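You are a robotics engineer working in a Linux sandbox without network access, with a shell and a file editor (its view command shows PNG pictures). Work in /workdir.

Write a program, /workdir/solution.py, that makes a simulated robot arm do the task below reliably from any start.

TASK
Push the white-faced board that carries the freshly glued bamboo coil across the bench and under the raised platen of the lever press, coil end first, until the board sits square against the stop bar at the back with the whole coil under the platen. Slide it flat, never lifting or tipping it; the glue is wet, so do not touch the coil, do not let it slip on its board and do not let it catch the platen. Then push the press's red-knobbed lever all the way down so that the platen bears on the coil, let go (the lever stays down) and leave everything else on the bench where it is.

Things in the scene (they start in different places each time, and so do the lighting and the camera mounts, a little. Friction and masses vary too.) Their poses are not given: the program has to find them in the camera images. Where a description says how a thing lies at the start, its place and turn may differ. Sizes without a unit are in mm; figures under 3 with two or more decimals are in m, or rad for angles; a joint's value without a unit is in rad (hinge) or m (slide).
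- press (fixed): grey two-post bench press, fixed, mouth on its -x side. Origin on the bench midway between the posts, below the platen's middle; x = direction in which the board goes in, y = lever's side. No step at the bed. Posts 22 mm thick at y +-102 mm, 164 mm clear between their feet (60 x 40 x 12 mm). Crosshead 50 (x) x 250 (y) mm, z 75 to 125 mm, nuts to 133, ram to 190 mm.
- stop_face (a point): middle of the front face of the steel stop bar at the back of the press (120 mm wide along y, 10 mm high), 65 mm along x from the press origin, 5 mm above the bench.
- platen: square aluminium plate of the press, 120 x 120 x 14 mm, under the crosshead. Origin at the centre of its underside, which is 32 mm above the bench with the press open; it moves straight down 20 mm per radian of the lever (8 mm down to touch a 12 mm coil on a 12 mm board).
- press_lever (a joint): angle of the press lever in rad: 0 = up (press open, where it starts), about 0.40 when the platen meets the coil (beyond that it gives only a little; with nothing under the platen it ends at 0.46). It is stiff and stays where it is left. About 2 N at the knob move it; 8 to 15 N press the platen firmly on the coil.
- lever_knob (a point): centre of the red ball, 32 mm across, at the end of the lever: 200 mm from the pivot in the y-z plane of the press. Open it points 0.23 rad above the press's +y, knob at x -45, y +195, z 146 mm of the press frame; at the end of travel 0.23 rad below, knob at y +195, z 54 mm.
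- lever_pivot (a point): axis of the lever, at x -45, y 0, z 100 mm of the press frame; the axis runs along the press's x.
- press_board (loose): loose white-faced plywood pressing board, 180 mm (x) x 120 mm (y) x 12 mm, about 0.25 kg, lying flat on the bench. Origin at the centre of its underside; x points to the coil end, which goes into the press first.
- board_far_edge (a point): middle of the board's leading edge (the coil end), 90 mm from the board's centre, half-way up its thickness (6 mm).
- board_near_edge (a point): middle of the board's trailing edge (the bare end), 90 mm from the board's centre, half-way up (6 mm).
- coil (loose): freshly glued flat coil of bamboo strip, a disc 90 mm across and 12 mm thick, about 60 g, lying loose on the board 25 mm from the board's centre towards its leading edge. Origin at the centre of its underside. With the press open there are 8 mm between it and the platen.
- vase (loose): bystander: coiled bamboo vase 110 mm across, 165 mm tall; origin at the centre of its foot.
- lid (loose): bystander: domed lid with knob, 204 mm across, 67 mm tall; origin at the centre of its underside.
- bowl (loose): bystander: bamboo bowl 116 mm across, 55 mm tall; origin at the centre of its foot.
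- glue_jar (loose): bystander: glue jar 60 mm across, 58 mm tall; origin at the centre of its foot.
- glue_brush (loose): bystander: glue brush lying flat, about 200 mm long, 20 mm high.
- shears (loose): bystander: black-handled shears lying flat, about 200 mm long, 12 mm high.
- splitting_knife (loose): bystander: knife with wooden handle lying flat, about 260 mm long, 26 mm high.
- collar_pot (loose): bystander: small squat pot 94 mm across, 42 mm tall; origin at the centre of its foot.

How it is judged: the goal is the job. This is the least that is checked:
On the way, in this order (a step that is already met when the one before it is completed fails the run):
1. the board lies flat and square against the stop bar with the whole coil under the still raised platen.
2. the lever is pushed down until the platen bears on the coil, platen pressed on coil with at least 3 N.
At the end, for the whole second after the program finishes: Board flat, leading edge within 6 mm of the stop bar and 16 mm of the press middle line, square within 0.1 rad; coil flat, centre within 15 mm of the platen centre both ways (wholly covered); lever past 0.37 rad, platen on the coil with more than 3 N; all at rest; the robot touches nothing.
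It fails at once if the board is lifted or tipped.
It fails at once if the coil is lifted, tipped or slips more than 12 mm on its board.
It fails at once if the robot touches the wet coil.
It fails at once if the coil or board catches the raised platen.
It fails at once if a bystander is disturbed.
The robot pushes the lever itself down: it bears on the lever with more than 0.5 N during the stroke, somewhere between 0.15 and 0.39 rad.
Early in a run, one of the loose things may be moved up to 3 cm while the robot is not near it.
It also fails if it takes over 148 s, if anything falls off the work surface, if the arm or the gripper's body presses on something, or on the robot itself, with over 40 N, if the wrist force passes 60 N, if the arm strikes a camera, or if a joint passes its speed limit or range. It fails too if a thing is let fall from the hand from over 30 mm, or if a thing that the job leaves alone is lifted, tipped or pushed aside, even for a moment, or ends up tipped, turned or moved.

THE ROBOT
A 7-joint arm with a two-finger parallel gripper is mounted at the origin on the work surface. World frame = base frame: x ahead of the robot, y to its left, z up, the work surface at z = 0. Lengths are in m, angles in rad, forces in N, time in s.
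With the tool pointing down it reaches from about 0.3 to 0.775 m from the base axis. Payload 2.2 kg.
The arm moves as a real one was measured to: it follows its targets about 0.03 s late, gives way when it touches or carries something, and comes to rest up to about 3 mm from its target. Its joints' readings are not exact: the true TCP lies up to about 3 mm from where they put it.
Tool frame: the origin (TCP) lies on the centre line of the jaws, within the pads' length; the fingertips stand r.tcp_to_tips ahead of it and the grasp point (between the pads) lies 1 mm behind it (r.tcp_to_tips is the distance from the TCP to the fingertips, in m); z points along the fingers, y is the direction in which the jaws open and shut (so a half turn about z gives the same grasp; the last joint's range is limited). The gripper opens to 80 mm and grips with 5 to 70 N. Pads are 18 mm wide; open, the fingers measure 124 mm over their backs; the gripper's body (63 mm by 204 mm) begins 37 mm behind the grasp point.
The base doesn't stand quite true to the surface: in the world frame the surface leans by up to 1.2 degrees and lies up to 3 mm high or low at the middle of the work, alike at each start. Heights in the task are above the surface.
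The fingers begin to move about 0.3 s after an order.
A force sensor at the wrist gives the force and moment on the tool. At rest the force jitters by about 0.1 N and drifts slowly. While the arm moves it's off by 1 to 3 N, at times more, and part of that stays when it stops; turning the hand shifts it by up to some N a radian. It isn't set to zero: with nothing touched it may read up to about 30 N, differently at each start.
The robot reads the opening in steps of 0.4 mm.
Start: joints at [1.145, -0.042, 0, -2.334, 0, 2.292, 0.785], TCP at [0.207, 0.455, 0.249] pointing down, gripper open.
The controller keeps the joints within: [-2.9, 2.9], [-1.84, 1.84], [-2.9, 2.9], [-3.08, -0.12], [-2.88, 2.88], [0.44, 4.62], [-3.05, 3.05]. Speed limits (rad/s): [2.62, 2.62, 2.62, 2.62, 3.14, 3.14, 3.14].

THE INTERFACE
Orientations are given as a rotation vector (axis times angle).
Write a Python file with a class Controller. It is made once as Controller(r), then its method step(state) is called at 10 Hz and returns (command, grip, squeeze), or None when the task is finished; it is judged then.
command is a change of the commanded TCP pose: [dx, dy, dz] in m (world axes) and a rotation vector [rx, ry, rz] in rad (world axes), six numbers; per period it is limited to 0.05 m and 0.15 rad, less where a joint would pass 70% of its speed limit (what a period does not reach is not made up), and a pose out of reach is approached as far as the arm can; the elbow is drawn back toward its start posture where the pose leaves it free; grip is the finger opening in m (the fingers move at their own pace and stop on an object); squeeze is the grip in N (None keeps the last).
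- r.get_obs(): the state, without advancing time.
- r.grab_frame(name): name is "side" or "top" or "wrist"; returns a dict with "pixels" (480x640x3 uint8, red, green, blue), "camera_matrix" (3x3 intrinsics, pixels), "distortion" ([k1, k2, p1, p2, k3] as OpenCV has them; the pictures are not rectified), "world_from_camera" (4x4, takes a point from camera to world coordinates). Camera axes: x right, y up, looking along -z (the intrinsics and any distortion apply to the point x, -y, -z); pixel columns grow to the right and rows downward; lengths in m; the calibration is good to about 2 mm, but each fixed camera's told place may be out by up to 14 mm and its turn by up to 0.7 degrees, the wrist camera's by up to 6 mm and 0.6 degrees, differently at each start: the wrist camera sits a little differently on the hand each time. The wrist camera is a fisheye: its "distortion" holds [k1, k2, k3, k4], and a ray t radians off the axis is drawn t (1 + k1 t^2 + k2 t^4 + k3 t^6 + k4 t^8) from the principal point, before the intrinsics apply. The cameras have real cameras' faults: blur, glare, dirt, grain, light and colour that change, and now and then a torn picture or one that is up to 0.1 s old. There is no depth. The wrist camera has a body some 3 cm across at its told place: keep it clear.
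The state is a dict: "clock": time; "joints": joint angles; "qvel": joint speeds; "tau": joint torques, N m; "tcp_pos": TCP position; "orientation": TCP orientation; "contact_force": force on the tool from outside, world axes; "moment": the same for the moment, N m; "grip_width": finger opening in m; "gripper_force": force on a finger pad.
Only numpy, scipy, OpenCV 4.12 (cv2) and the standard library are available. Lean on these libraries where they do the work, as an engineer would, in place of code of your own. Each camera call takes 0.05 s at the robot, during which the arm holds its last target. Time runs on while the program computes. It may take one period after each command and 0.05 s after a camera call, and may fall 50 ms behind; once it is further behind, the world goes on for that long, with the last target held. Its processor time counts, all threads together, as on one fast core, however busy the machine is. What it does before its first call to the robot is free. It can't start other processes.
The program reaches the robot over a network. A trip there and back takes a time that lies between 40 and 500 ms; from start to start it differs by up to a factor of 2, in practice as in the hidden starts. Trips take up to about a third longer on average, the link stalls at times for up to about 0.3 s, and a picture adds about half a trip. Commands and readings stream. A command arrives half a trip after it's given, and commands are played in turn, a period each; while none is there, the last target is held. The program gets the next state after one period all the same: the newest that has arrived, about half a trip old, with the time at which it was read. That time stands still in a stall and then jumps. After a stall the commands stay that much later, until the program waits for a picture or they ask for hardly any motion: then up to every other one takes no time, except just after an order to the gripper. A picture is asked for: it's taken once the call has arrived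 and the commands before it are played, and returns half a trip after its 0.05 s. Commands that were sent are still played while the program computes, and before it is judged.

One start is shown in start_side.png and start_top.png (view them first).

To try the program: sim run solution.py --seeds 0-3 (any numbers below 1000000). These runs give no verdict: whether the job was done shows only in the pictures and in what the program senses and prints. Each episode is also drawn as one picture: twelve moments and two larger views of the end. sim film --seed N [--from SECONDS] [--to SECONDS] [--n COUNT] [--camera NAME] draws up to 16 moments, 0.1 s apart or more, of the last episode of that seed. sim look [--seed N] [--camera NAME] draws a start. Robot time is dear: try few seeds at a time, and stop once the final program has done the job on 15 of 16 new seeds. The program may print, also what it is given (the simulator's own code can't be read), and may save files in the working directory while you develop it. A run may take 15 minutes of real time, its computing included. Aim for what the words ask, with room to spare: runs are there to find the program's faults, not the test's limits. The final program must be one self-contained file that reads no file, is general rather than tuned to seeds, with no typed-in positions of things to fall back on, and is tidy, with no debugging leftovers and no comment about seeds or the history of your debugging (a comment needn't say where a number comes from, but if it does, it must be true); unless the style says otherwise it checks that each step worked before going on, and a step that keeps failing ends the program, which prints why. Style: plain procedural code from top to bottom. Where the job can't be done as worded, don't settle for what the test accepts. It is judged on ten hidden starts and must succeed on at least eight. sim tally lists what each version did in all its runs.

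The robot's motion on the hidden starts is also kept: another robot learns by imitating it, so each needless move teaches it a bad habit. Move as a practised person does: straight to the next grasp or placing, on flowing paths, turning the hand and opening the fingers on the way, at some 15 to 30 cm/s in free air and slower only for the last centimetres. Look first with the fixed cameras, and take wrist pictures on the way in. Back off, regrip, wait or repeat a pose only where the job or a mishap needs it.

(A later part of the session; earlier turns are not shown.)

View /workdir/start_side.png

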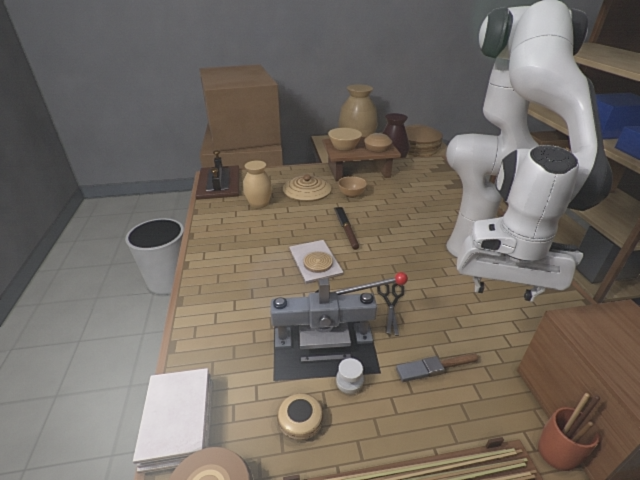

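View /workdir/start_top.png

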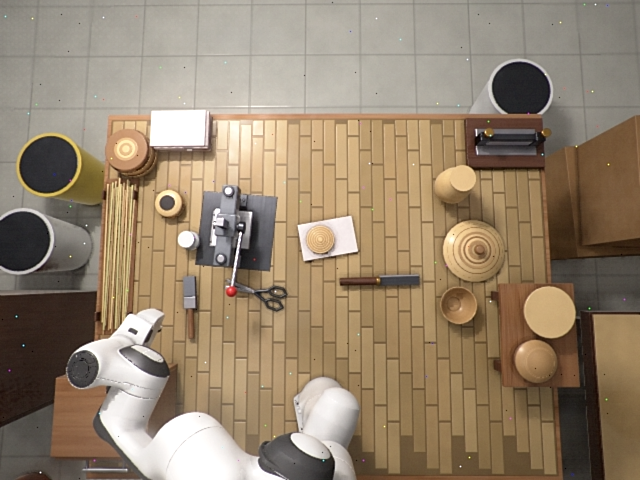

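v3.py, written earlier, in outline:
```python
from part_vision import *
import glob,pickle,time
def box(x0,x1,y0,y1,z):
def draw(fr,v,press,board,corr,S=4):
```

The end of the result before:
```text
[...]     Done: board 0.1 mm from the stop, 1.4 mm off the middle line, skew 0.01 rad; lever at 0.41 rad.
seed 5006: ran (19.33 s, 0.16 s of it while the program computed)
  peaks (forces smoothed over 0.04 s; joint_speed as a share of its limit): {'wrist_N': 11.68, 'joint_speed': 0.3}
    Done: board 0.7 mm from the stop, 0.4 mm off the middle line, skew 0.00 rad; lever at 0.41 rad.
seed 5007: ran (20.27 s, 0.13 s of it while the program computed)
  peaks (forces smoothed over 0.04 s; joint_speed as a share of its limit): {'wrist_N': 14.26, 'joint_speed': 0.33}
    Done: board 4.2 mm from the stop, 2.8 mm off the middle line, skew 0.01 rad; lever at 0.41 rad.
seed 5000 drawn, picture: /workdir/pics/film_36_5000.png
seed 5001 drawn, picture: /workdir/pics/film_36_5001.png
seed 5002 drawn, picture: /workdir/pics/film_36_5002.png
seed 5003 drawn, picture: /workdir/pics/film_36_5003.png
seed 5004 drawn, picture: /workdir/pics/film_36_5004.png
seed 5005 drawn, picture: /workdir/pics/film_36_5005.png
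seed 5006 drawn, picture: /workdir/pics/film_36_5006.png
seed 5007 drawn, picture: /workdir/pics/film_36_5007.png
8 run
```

```bash
cd /workdir; cat solution.py part_debug.py > dev.py; sim run dev.py --seeds 5004 | grep -e Done -e r_;  sim run dev.py --seeds 5007 | grep -e Done -e r_
cat > v10.py <<'E'
from v3 import *
ims=[]
for f in sorted(glob.glob('data/r_*.pk'))[-2:]:
    log,fr=pickle.load(open(f,'rb'))
    v=make_view(fr[0][1]); P=find_press(v); B=find_board(v,P); P,B=locate_outside(make_view(fr[1][1]),P,B)
    for st,w,m,n in log:
        q=relative(m[[0,1,3]],P)
        if m[2]<.007 and q[0]>-.16: print(f"{st['clock']:.2f} {relative(w[[0,1,3]],P)[0]:.4f} {q[0]:.4f} {st['contact_force']@turn(P[2]).apply([1,0,0]):.1f}")
    F=fr[-1][1]; v=make_view(F); locate_inside(v,P); val=v.dbg[0]; print(relative(val[:3],P))
    im=draw(F,v,val[:3],val[3:6],val[6],4)
    for pts,pix,_ in v.dbg[1]:
        for p in pix: cv2.circle(im,tuple(((p+.5)*4).astype(int).tolist()),2,(255,0,0),-1)
    ims.append(im[130:1230,800:1700])
cv2.imwrite('m.png',np.hstack(ims))
E
python3 v10.py
```

View /workdir/m.png

```text
    Done: board 3.2 mm from the stop, 2.2 mm off the middle line, skew -0.00 rad; lever at 0.41 rad.
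    r_1799214785.502
    Done: board 4.2 mm from the stop, 2.8 mm off the middle line, skew 0.01 rad; lever at 0.41 rad.
    r_1799214786.380
press 0.898672878742218 [-0.03  0.42 -0.08 -0.08]
board 0.9341057538986206
wrist 0.9658689498901367 0.8840172290802002
   fit [1. 1.] -0.0043
10.13 -0.1283 -0.1575 -0.2
10.28 -0.1276 -0.1455 0.5
10.38 -0.1269 -0.1401 0.2
10.47 -0.1262 -0.1364 -0.5
10.57 -0.1255 -0.1325 0.1
10.67 -0.1248 -0.1291 -0.3
10.75 -0.1241 -0.1279 0.1
10.88 -0.1234 -0.1278 -0.4
10.97 -0.1227 -0.1275 -0.7
11.07 -0.1220 -0.1265 -0.2
11.16 -0.1213 -0.1258 -0.4
11.28 -0.1206 -0.1251 -0.5
11.38 -0.1199 -0.1244 -0.5
11.47 -0.1192 -0.1237 -0.4
11.57 -0.1185 -0.1230 -0.9
11.68 -0.1178 -0.1229 -1.4
11.77 -0.1171 -0.1229 -2.4
11.87 -0.1164 -0.1228 -3.5
11.97 -0.1157 -0.1227 -4.5
12.07 -0.1182 -0.1226 -5.2
12.18 -0.1254 -0.1226 -6.2
12.27 -0.1364 -0.1225 -6.9
12.38 -0.1479 -0.1224 -7.7
12.44 -0.1570 -0.1224 -8.7
12.57 -0.1630 -0.1224 -9.2
12.68 -0.1658 -0.1226 -4.7
12.75 -0.1663 -0.1231 0.9
   fit [1. 1.] 0.0028
[-0.0001 -0.0013 -0.0021]
press 0.8985826969146729 [-0.02  0.38 -0.01 -0.  ]
board 0.9403195977210999
wrist 0.9431982040405273 0.859297513961792
   fit [0.99 1.  ] -0.0009
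10.73 -0.1269 -0.1519 0.4
10.88 -0.1262 -0.1387 0.6
10.97 -0.1255 -0.1353 0.4
11.08 -0.1248 -0.1326 -0.3
11.18 -0.1241 -0.1304 -2.6
11.28 -0.1234 -0.1304 -2.1
11.38 -0.1227 -0.1303 -3.0
11.45 -0.1220 -0.1303 -3.8
11.58 -0.1244 -0.1302 -5.2
11.61 -0.1315 -0.1302 -5.4
11.61 -0.1419 -0.1302 -5.4
11.88 -0.1520 -0.1300 -7.8
11.97 -0.1596 -0.1299 -8.5
12.08 -0.1644 -0.1299 -9.2
12.16 -0.1665 -0.1299 -9.6
12.26 -0.1666 -0.1299 -8.6
12.37 -0.1652 -0.1303 -1.9
12.44 -0.1628 -0.1314 2.3
   fit [1. 1.] 0.0003
[ 0.002  -0.0011 -0.0267]
```

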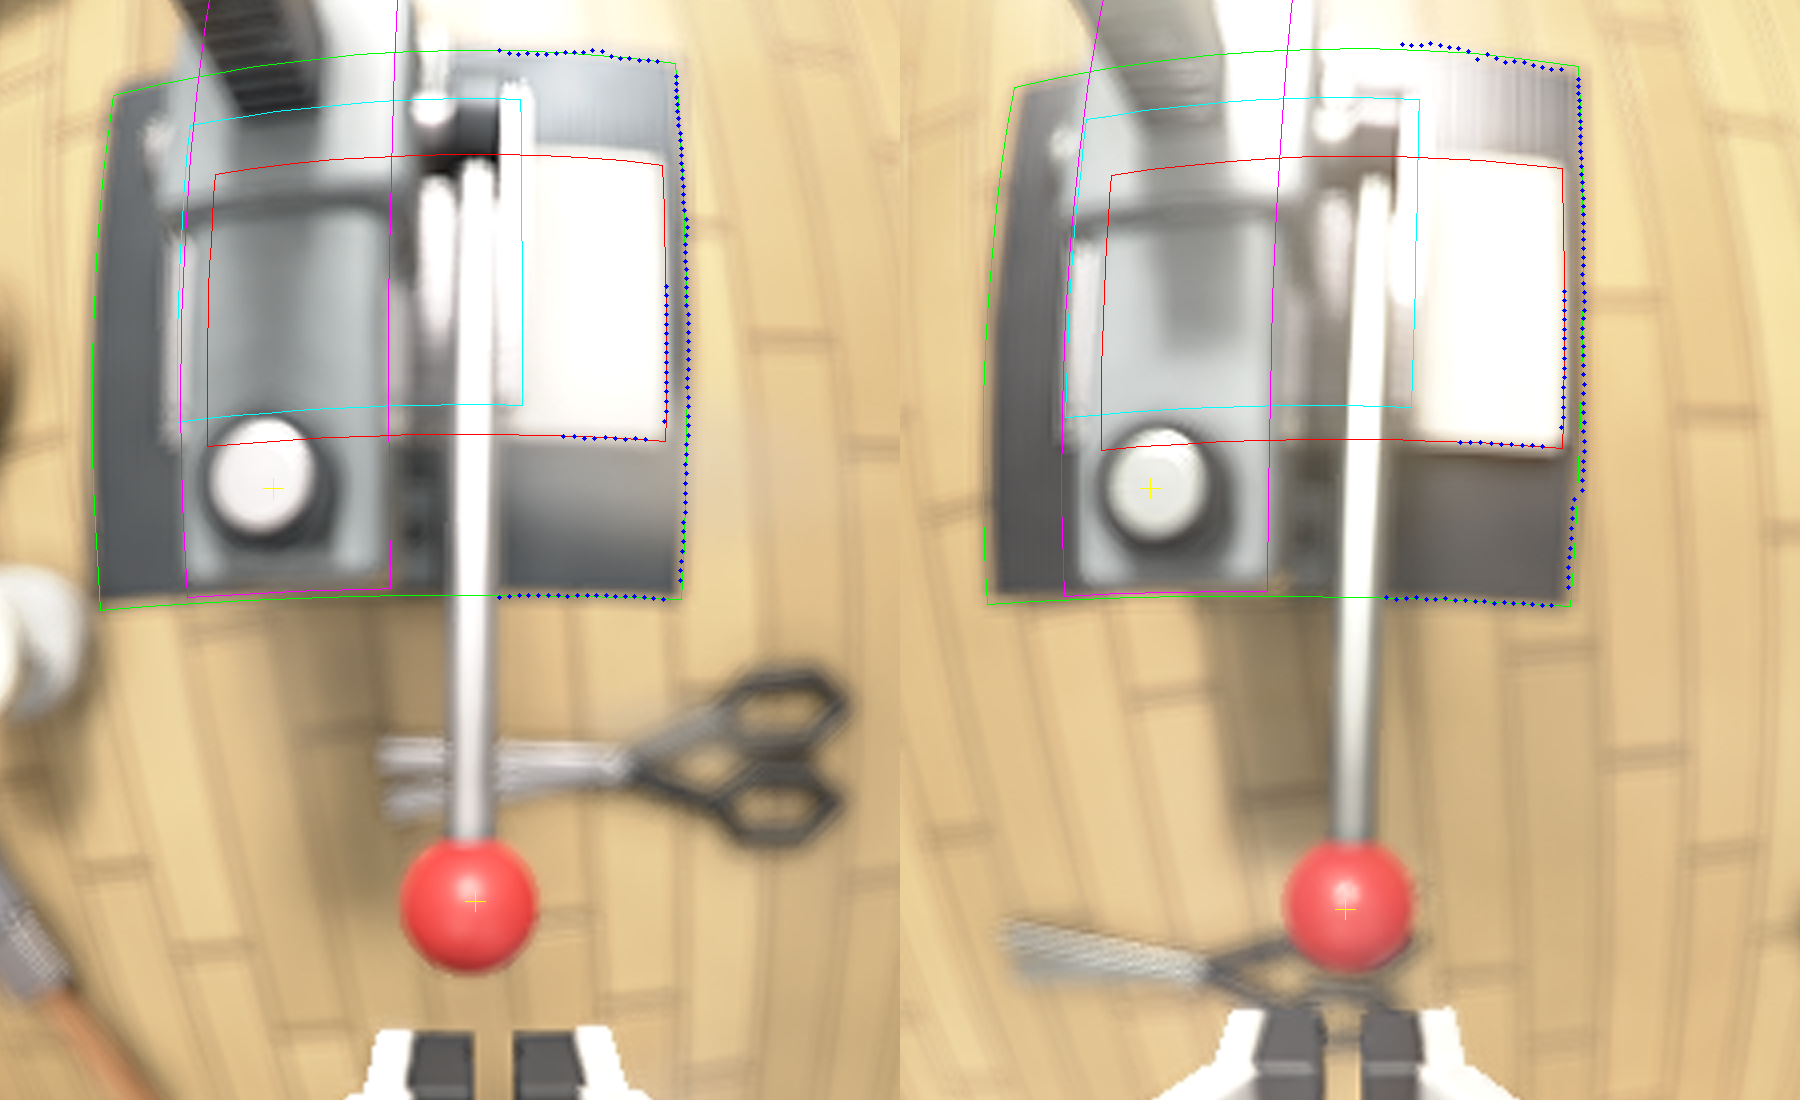

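```bash
cd /workdir; sim run solution.py --seeds 5008-5015 | grep -v -e printed -e drawn
python3 - <<'E'
import glob,cv2,numpy as np,subprocess
o=[]
for s in range(5000,5016):
    f=sorted(glob.glob(f'/workdir/pics/film_*_{s}.png'))[0]; im=cv2.imread(f); o.append(cv2.resize(im[675:,:600],(480,360)))
cv2.imwrite('/workdir/m.png',np.vstack([np.hstack(o[i:i+4]) for i in range(0,16,4)]))
E
sim film --seed 5008 --from 0 --to 19 --n 2 --camera top; python3 -c "
import cv2,glob,os;print(cv2.imread(max(glob.glob('/workdir/pics/part*'),key=os.path.getmtime)).shape)"
```

View /workdir/m.png

```text
seed 5008: ran (20.43 s, 0.17 s of it while the program computed)
  peaks (forces smoothed over 0.04 s; joint_speed as a share of its limit): {'wrist_N': 12.57, 'joint_speed': 0.32}
    Done: board 0.4 mm from the stop, 0.7 mm off the middle line, skew 0.01 rad; lever at 0.41 rad.
seed 5009: ran (19.8 s, 0.17 s of it while the program computed)
  peaks (forces smoothed over 0.04 s; joint_speed as a share of its limit): {'wrist_N': 12.02, 'joint_speed': 0.3}
    Done: board 0.6 mm from the stop, 0.3 mm off the middle line, skew 0.01 rad; lever at 0.41 rad.
seed 5010: ran (19.65 s, 0.16 s of it while the program computed)
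  peaks (forces smoothed over 0.04 s; joint_speed as a share of its limit): {'wrist_N': 12.29, 'joint_speed': 0.32}
    Done: board -0.3 mm from the stop, 2.3 mm off the middle line, skew 0.00 rad; lever at 0.41 rad.
seed 5011: ran (19.91 s, 0.17 s of it while the program computed)
  peaks (forces smoothed over 0.04 s; joint_speed as a share of its limit): {'wrist_N': 11.74, 'joint_speed': 0.34}
    Done: board -0.7 mm from the stop, 2.9 mm off the middle line, skew -0.01 rad; lever at 0.41 rad.
seed 5012: ran (19.53 s, 0.15 s of it while the program computed)
  peaks (forces smoothed over 0.04 s; joint_speed as a share of its limit): {'wrist_N': 11.05, 'joint_speed': 0.31}
    Done: board -0.1 mm from the stop, 0.6 mm off the middle line, skew -0.00 rad; lever at 0.41 rad.
seed 5013: ran (20.9 s, 0.17 s of it while the program computed)
  peaks (forces smoothed over 0.04 s; joint_speed as a share of its limit): {'wrist_N': 13.61, 'joint_speed': 0.32}
    Done: board -0.2 mm from the stop, 0.1 mm off the middle line, skew 0.01 rad; lever at 0.41 rad.
seed 5014: ran (20.69 s, 0.18 s of it while the program computed)
  peaks (forces smoothed over 0.04 s; joint_speed as a share of its limit): {'wrist_N': 12.97, 'joint_speed': 0.34}
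    Done: board -0.3 mm from the stop, 2.4 mm off the middle line, skew 0.01 rad; lever at 0.41 rad.
seed 5015: ran (19.39 s, 0.16 s of it while the program computed)
  peaks (forces smoothed over 0.04 s; joint_speed as a share of its limit): {'wrist_N': 11.61, 'joint_speed': 0.31}
    Done: board 0.2 mm from the stop, 0.6 mm off the middle line, skew 0.01 rad; lever at 0.41 rad.
8 run
picture: /workdir/pics/part_2_5008.png
(450, 1200, 3)
```

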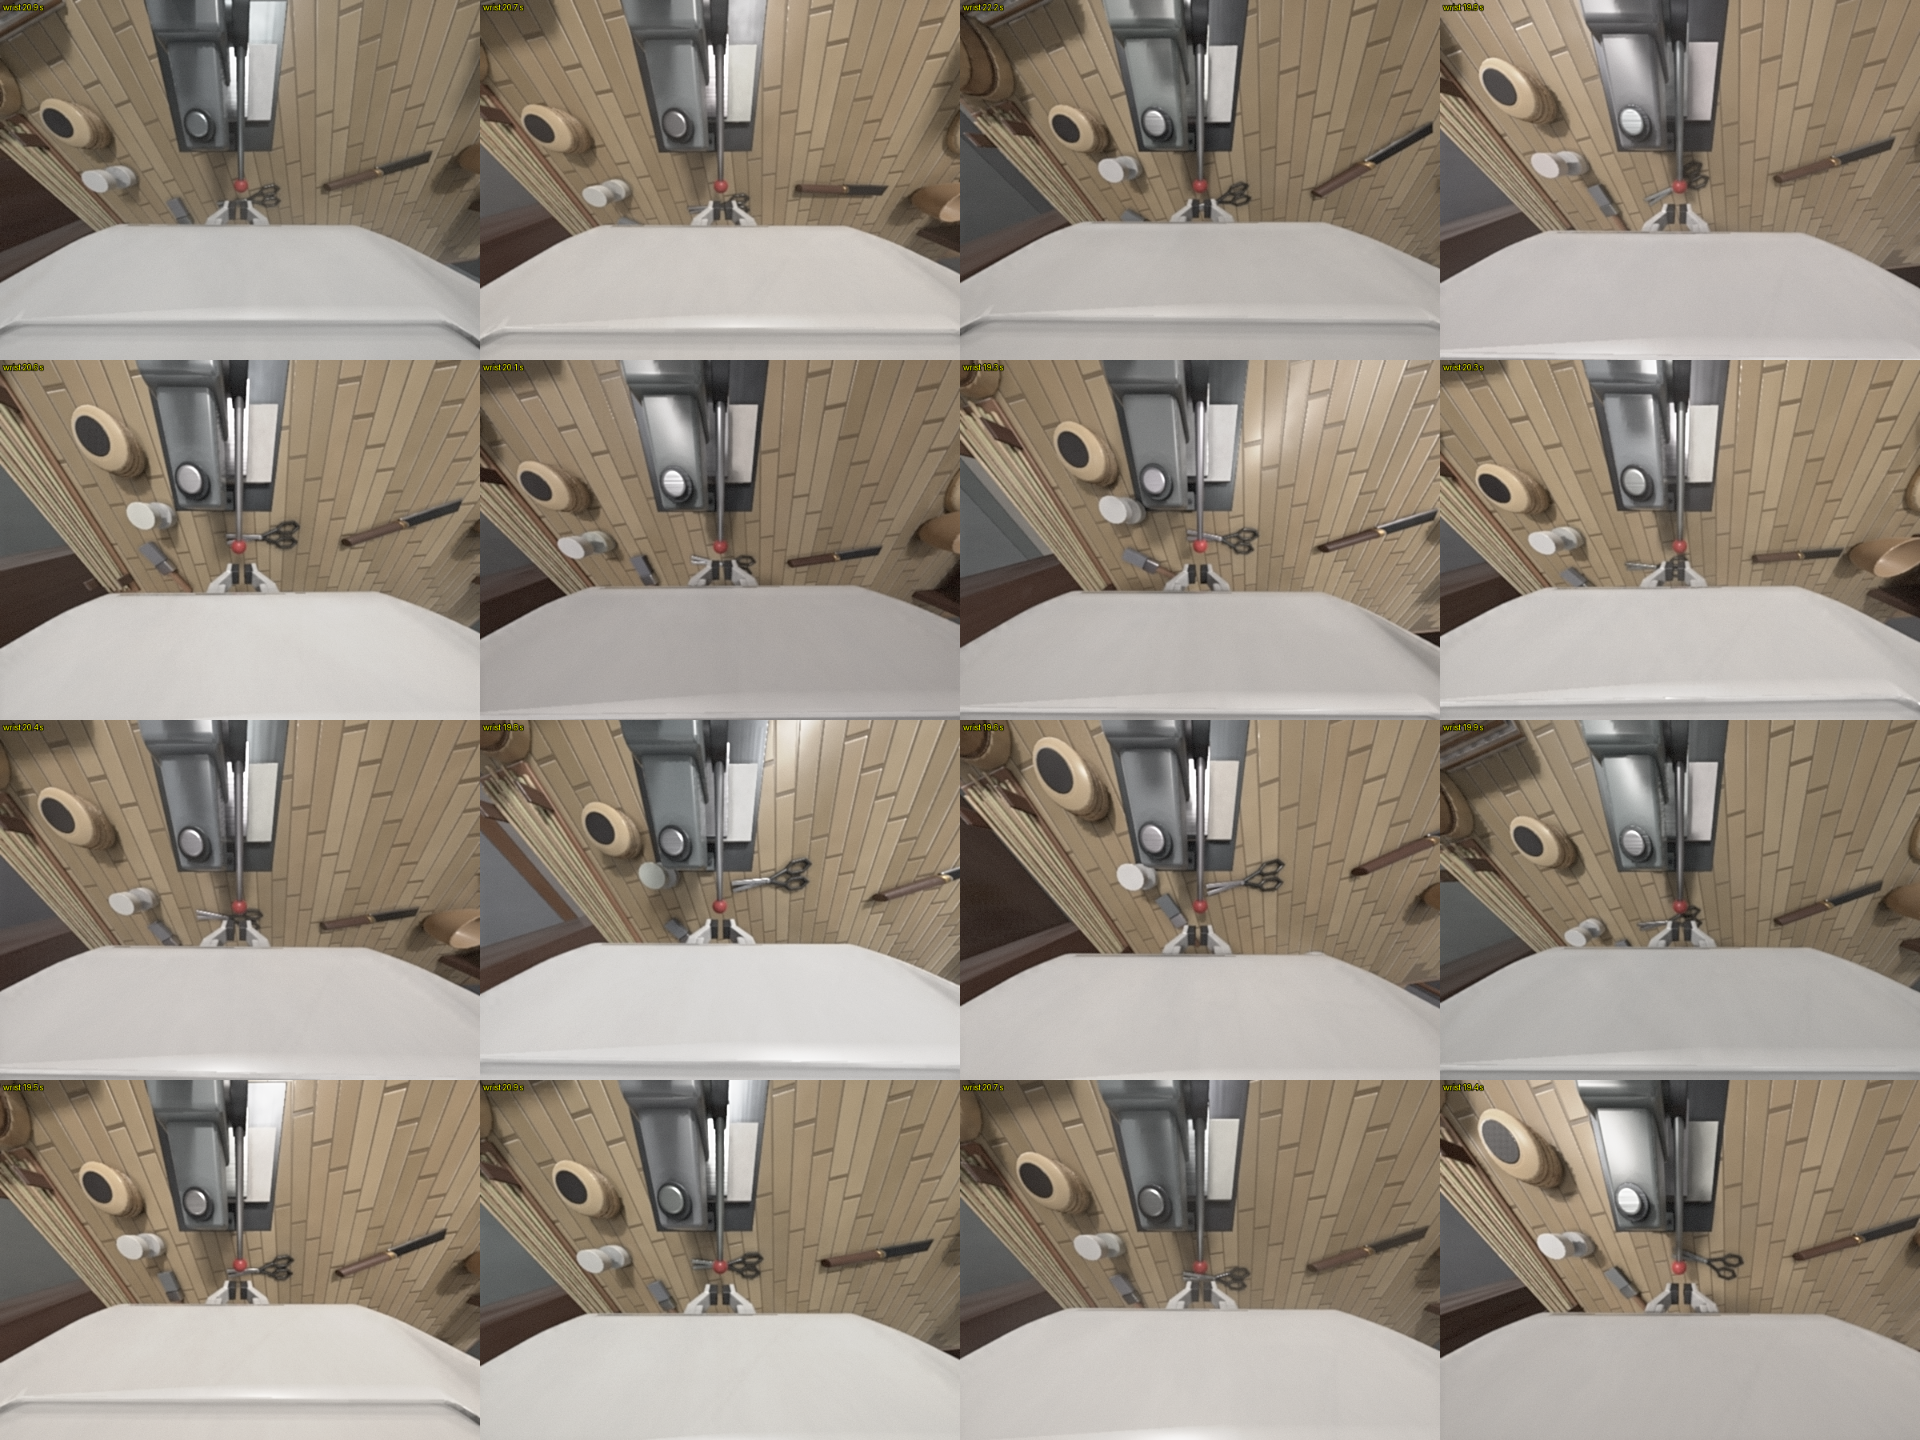

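```bash
cd /workdir; python3 - <<'E'
import glob,cv2,numpy as np,subprocess
o=[]
for s in range(5000,5016):
    f=subprocess.run(f'sim film --seed {s} --from 0 --to 19 --n 2 --camera top',shell=True,capture_output=True,text=True).stdout.split()[-1]
    im=cv2.imread(f,0); a,b=im[:,:600],im[:,600:]; o.append(np.dstack([a,a,b])[90:360,90:540])
cv2.imwrite('m.png',np.vstack([np.hstack(o[i:i+4]) for i in range(0,16,4)]))
f=subprocess.run('sim film --seed 5002 --from 6 --to 11.5 --n 4 --camera side',shell=True,capture_output=True,text=True).stdout.split()[-1]
im=cv2.imread(f); print(im.shape); cv2.imwrite('m2.png',cv2.resize(im,None,fx=1.6,fy=1.6,interpolation=cv2.INTER_CUBIC))
E
sim tally | tail -20
```

View /workdir/m.png

View /workdir/m2.png

```text
(900, 1200, 3)
version 1, probe0.py: 8 runs, on seeds 0-7; peak wrist force 0 N, highest fall 0 mm, largest shift of a thing to be left alone 0 mm
version 2, probe1.py: 4 runs, on seeds 2-5; peak wrist force 17 N, highest fall 0 mm, largest shift of a thing to be left alone 0 mm
version 3, dev.py: 2 runs, on seeds 107,119; peak wrist force 11 N, highest fall 0 mm, largest shift of a thing to be left alone 0 mm
version 4, dev.py: 3 runs, on seeds 109,115-116; peak wrist force 16 N, highest fall 0 mm, largest shift of a thing to be left alone 0 mm
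version 5, dev_short.py: 1 runs, on seeds 200; peak wrist force 9 N, highest fall 0 mm, largest shift of a thing to be left alone 0 mm
version 6, dev.py: 8 runs, on seeds 201-208; peak wrist force 17 N, highest fall 0 mm, largest shift of a thing to be left alone 0 mm
version 7, solution.py: 2 runs, on seeds 200,208; peak wrist force 14 N, highest fall 0 mm, largest shift of a thing to be left alone 0 mm
version 8, solution.py as it stands: 16 runs, on seeds 5000-5015; peak wrist force 15 N, highest fall 0 mm, largest shift of a thing to be left alone 0 mm
version 9, dev.py: 2 runs, on seeds 5004,5007; peak wrist force 15 N, highest fall 0 mm, largest shift of a thing to be left alone 0 mm
```

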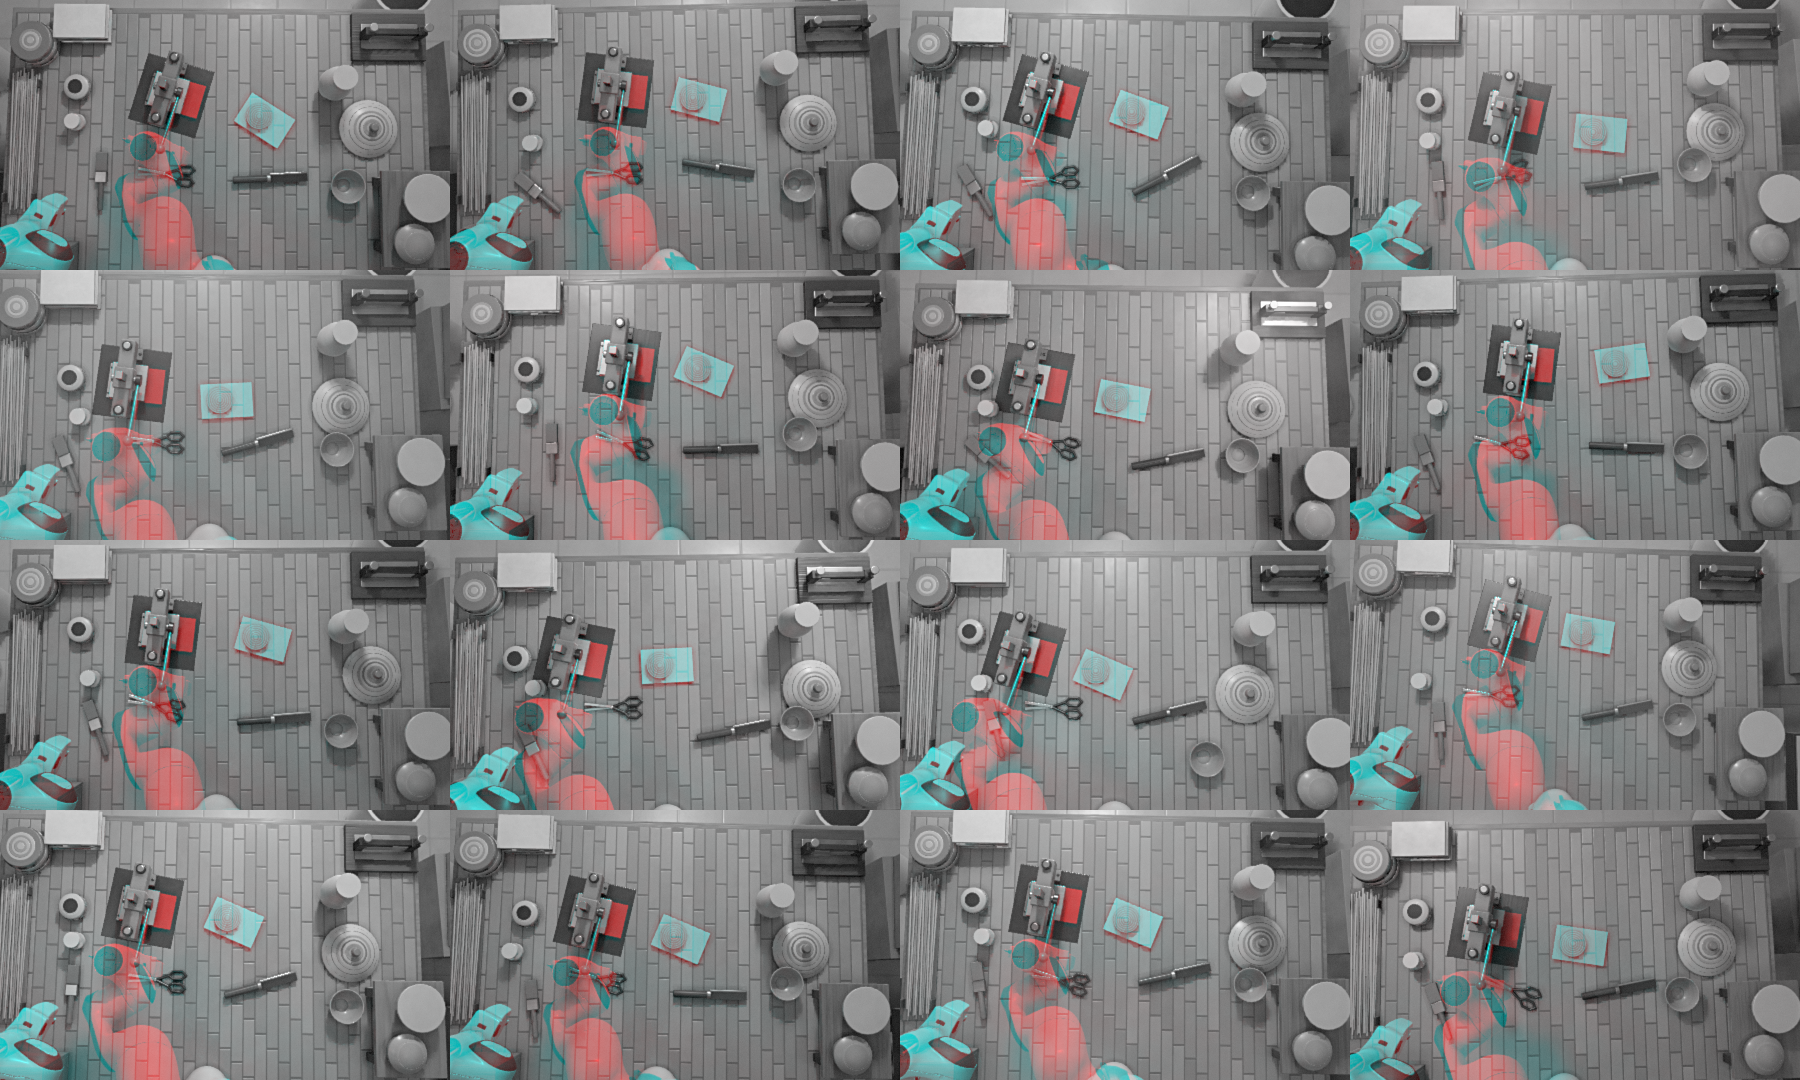

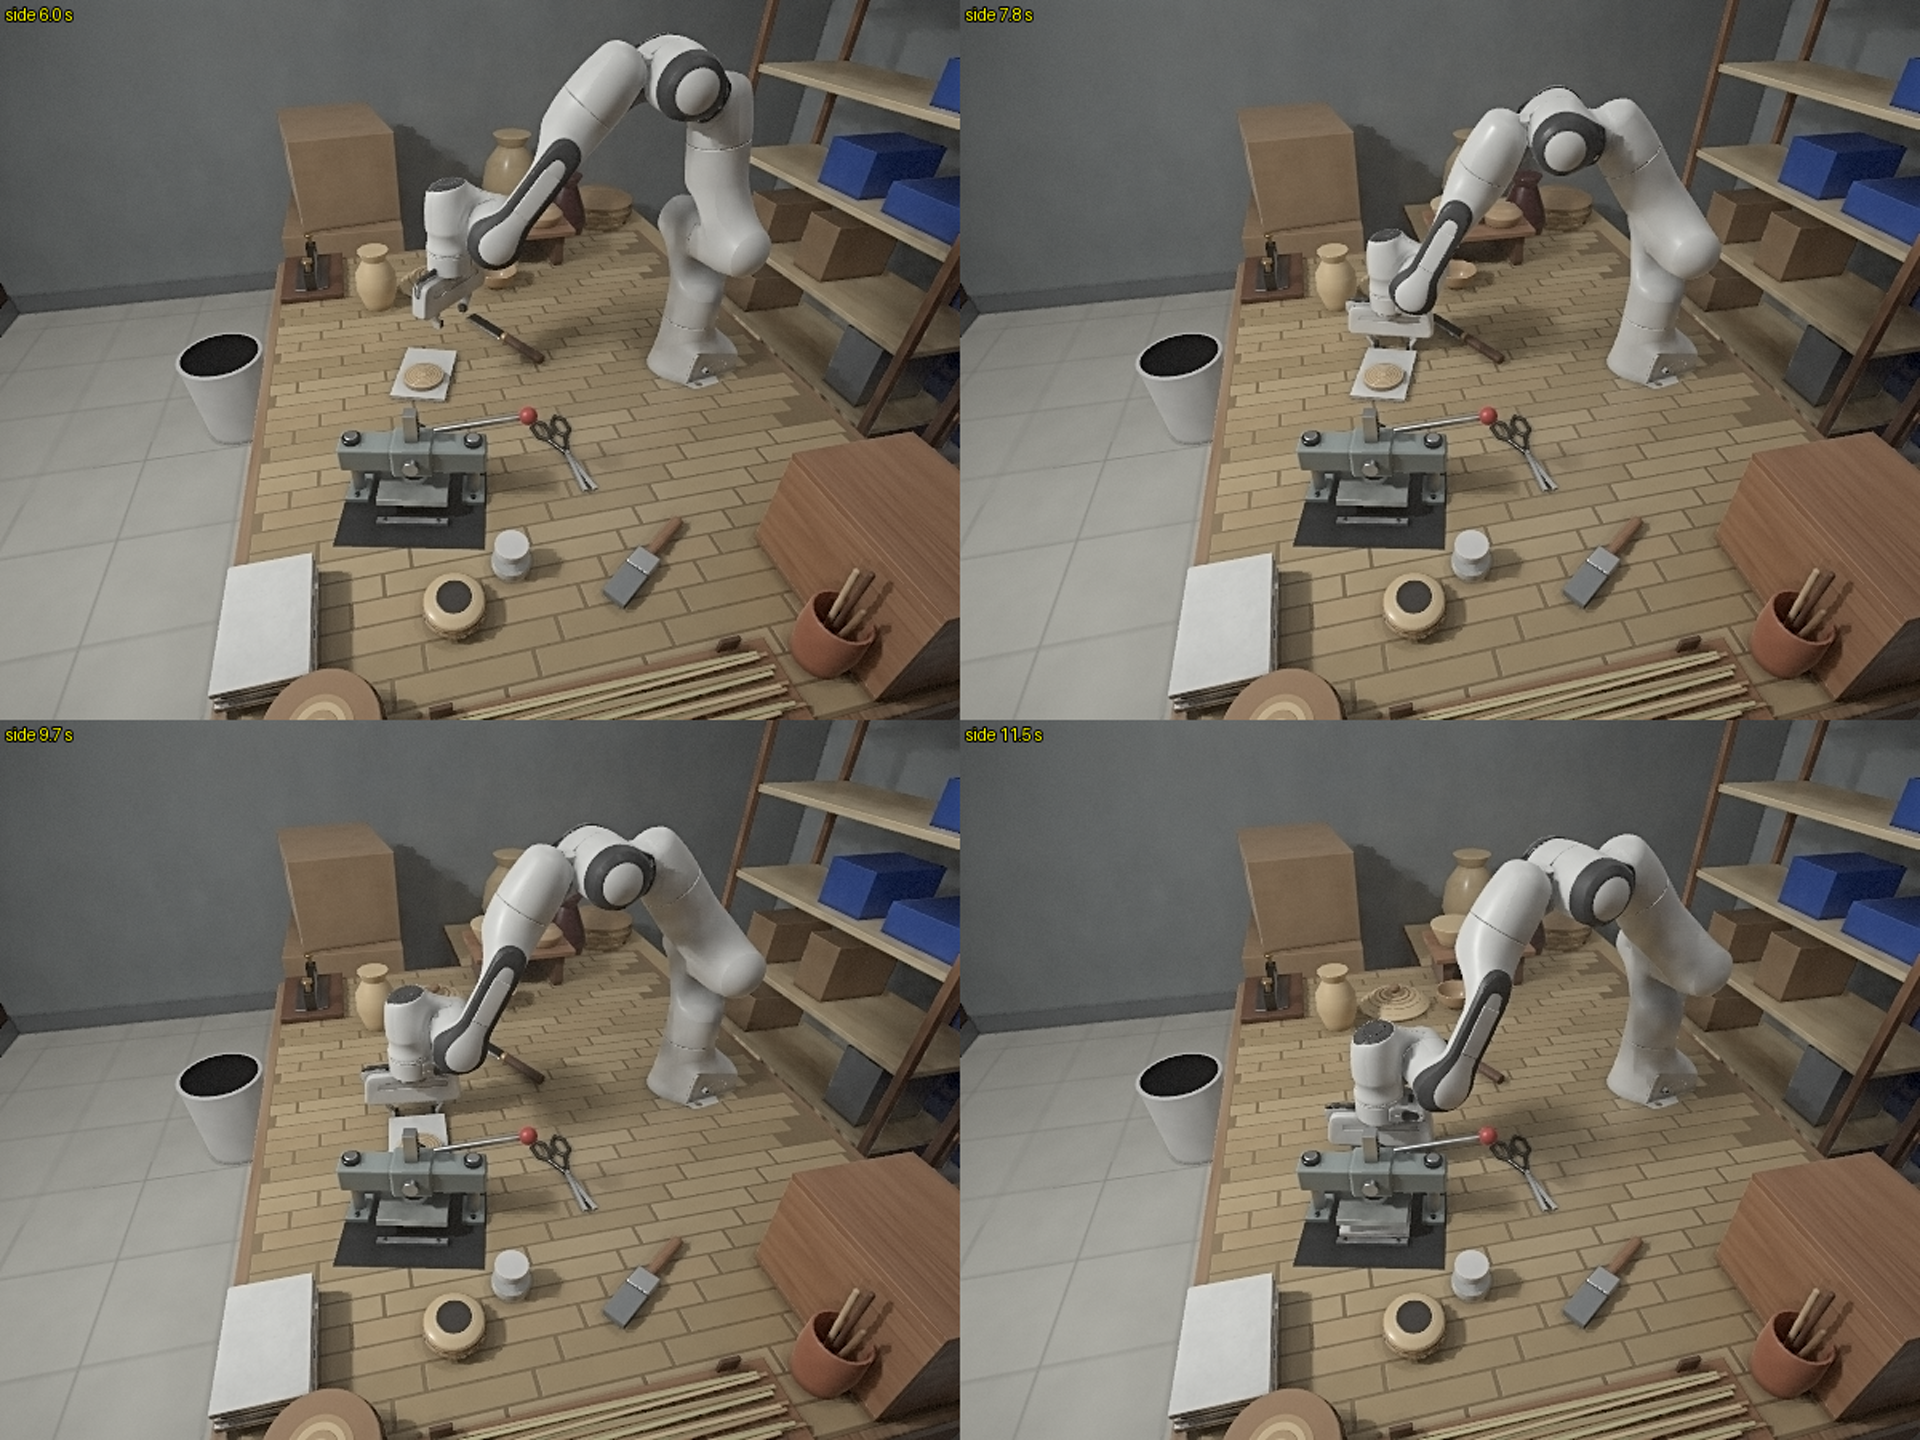

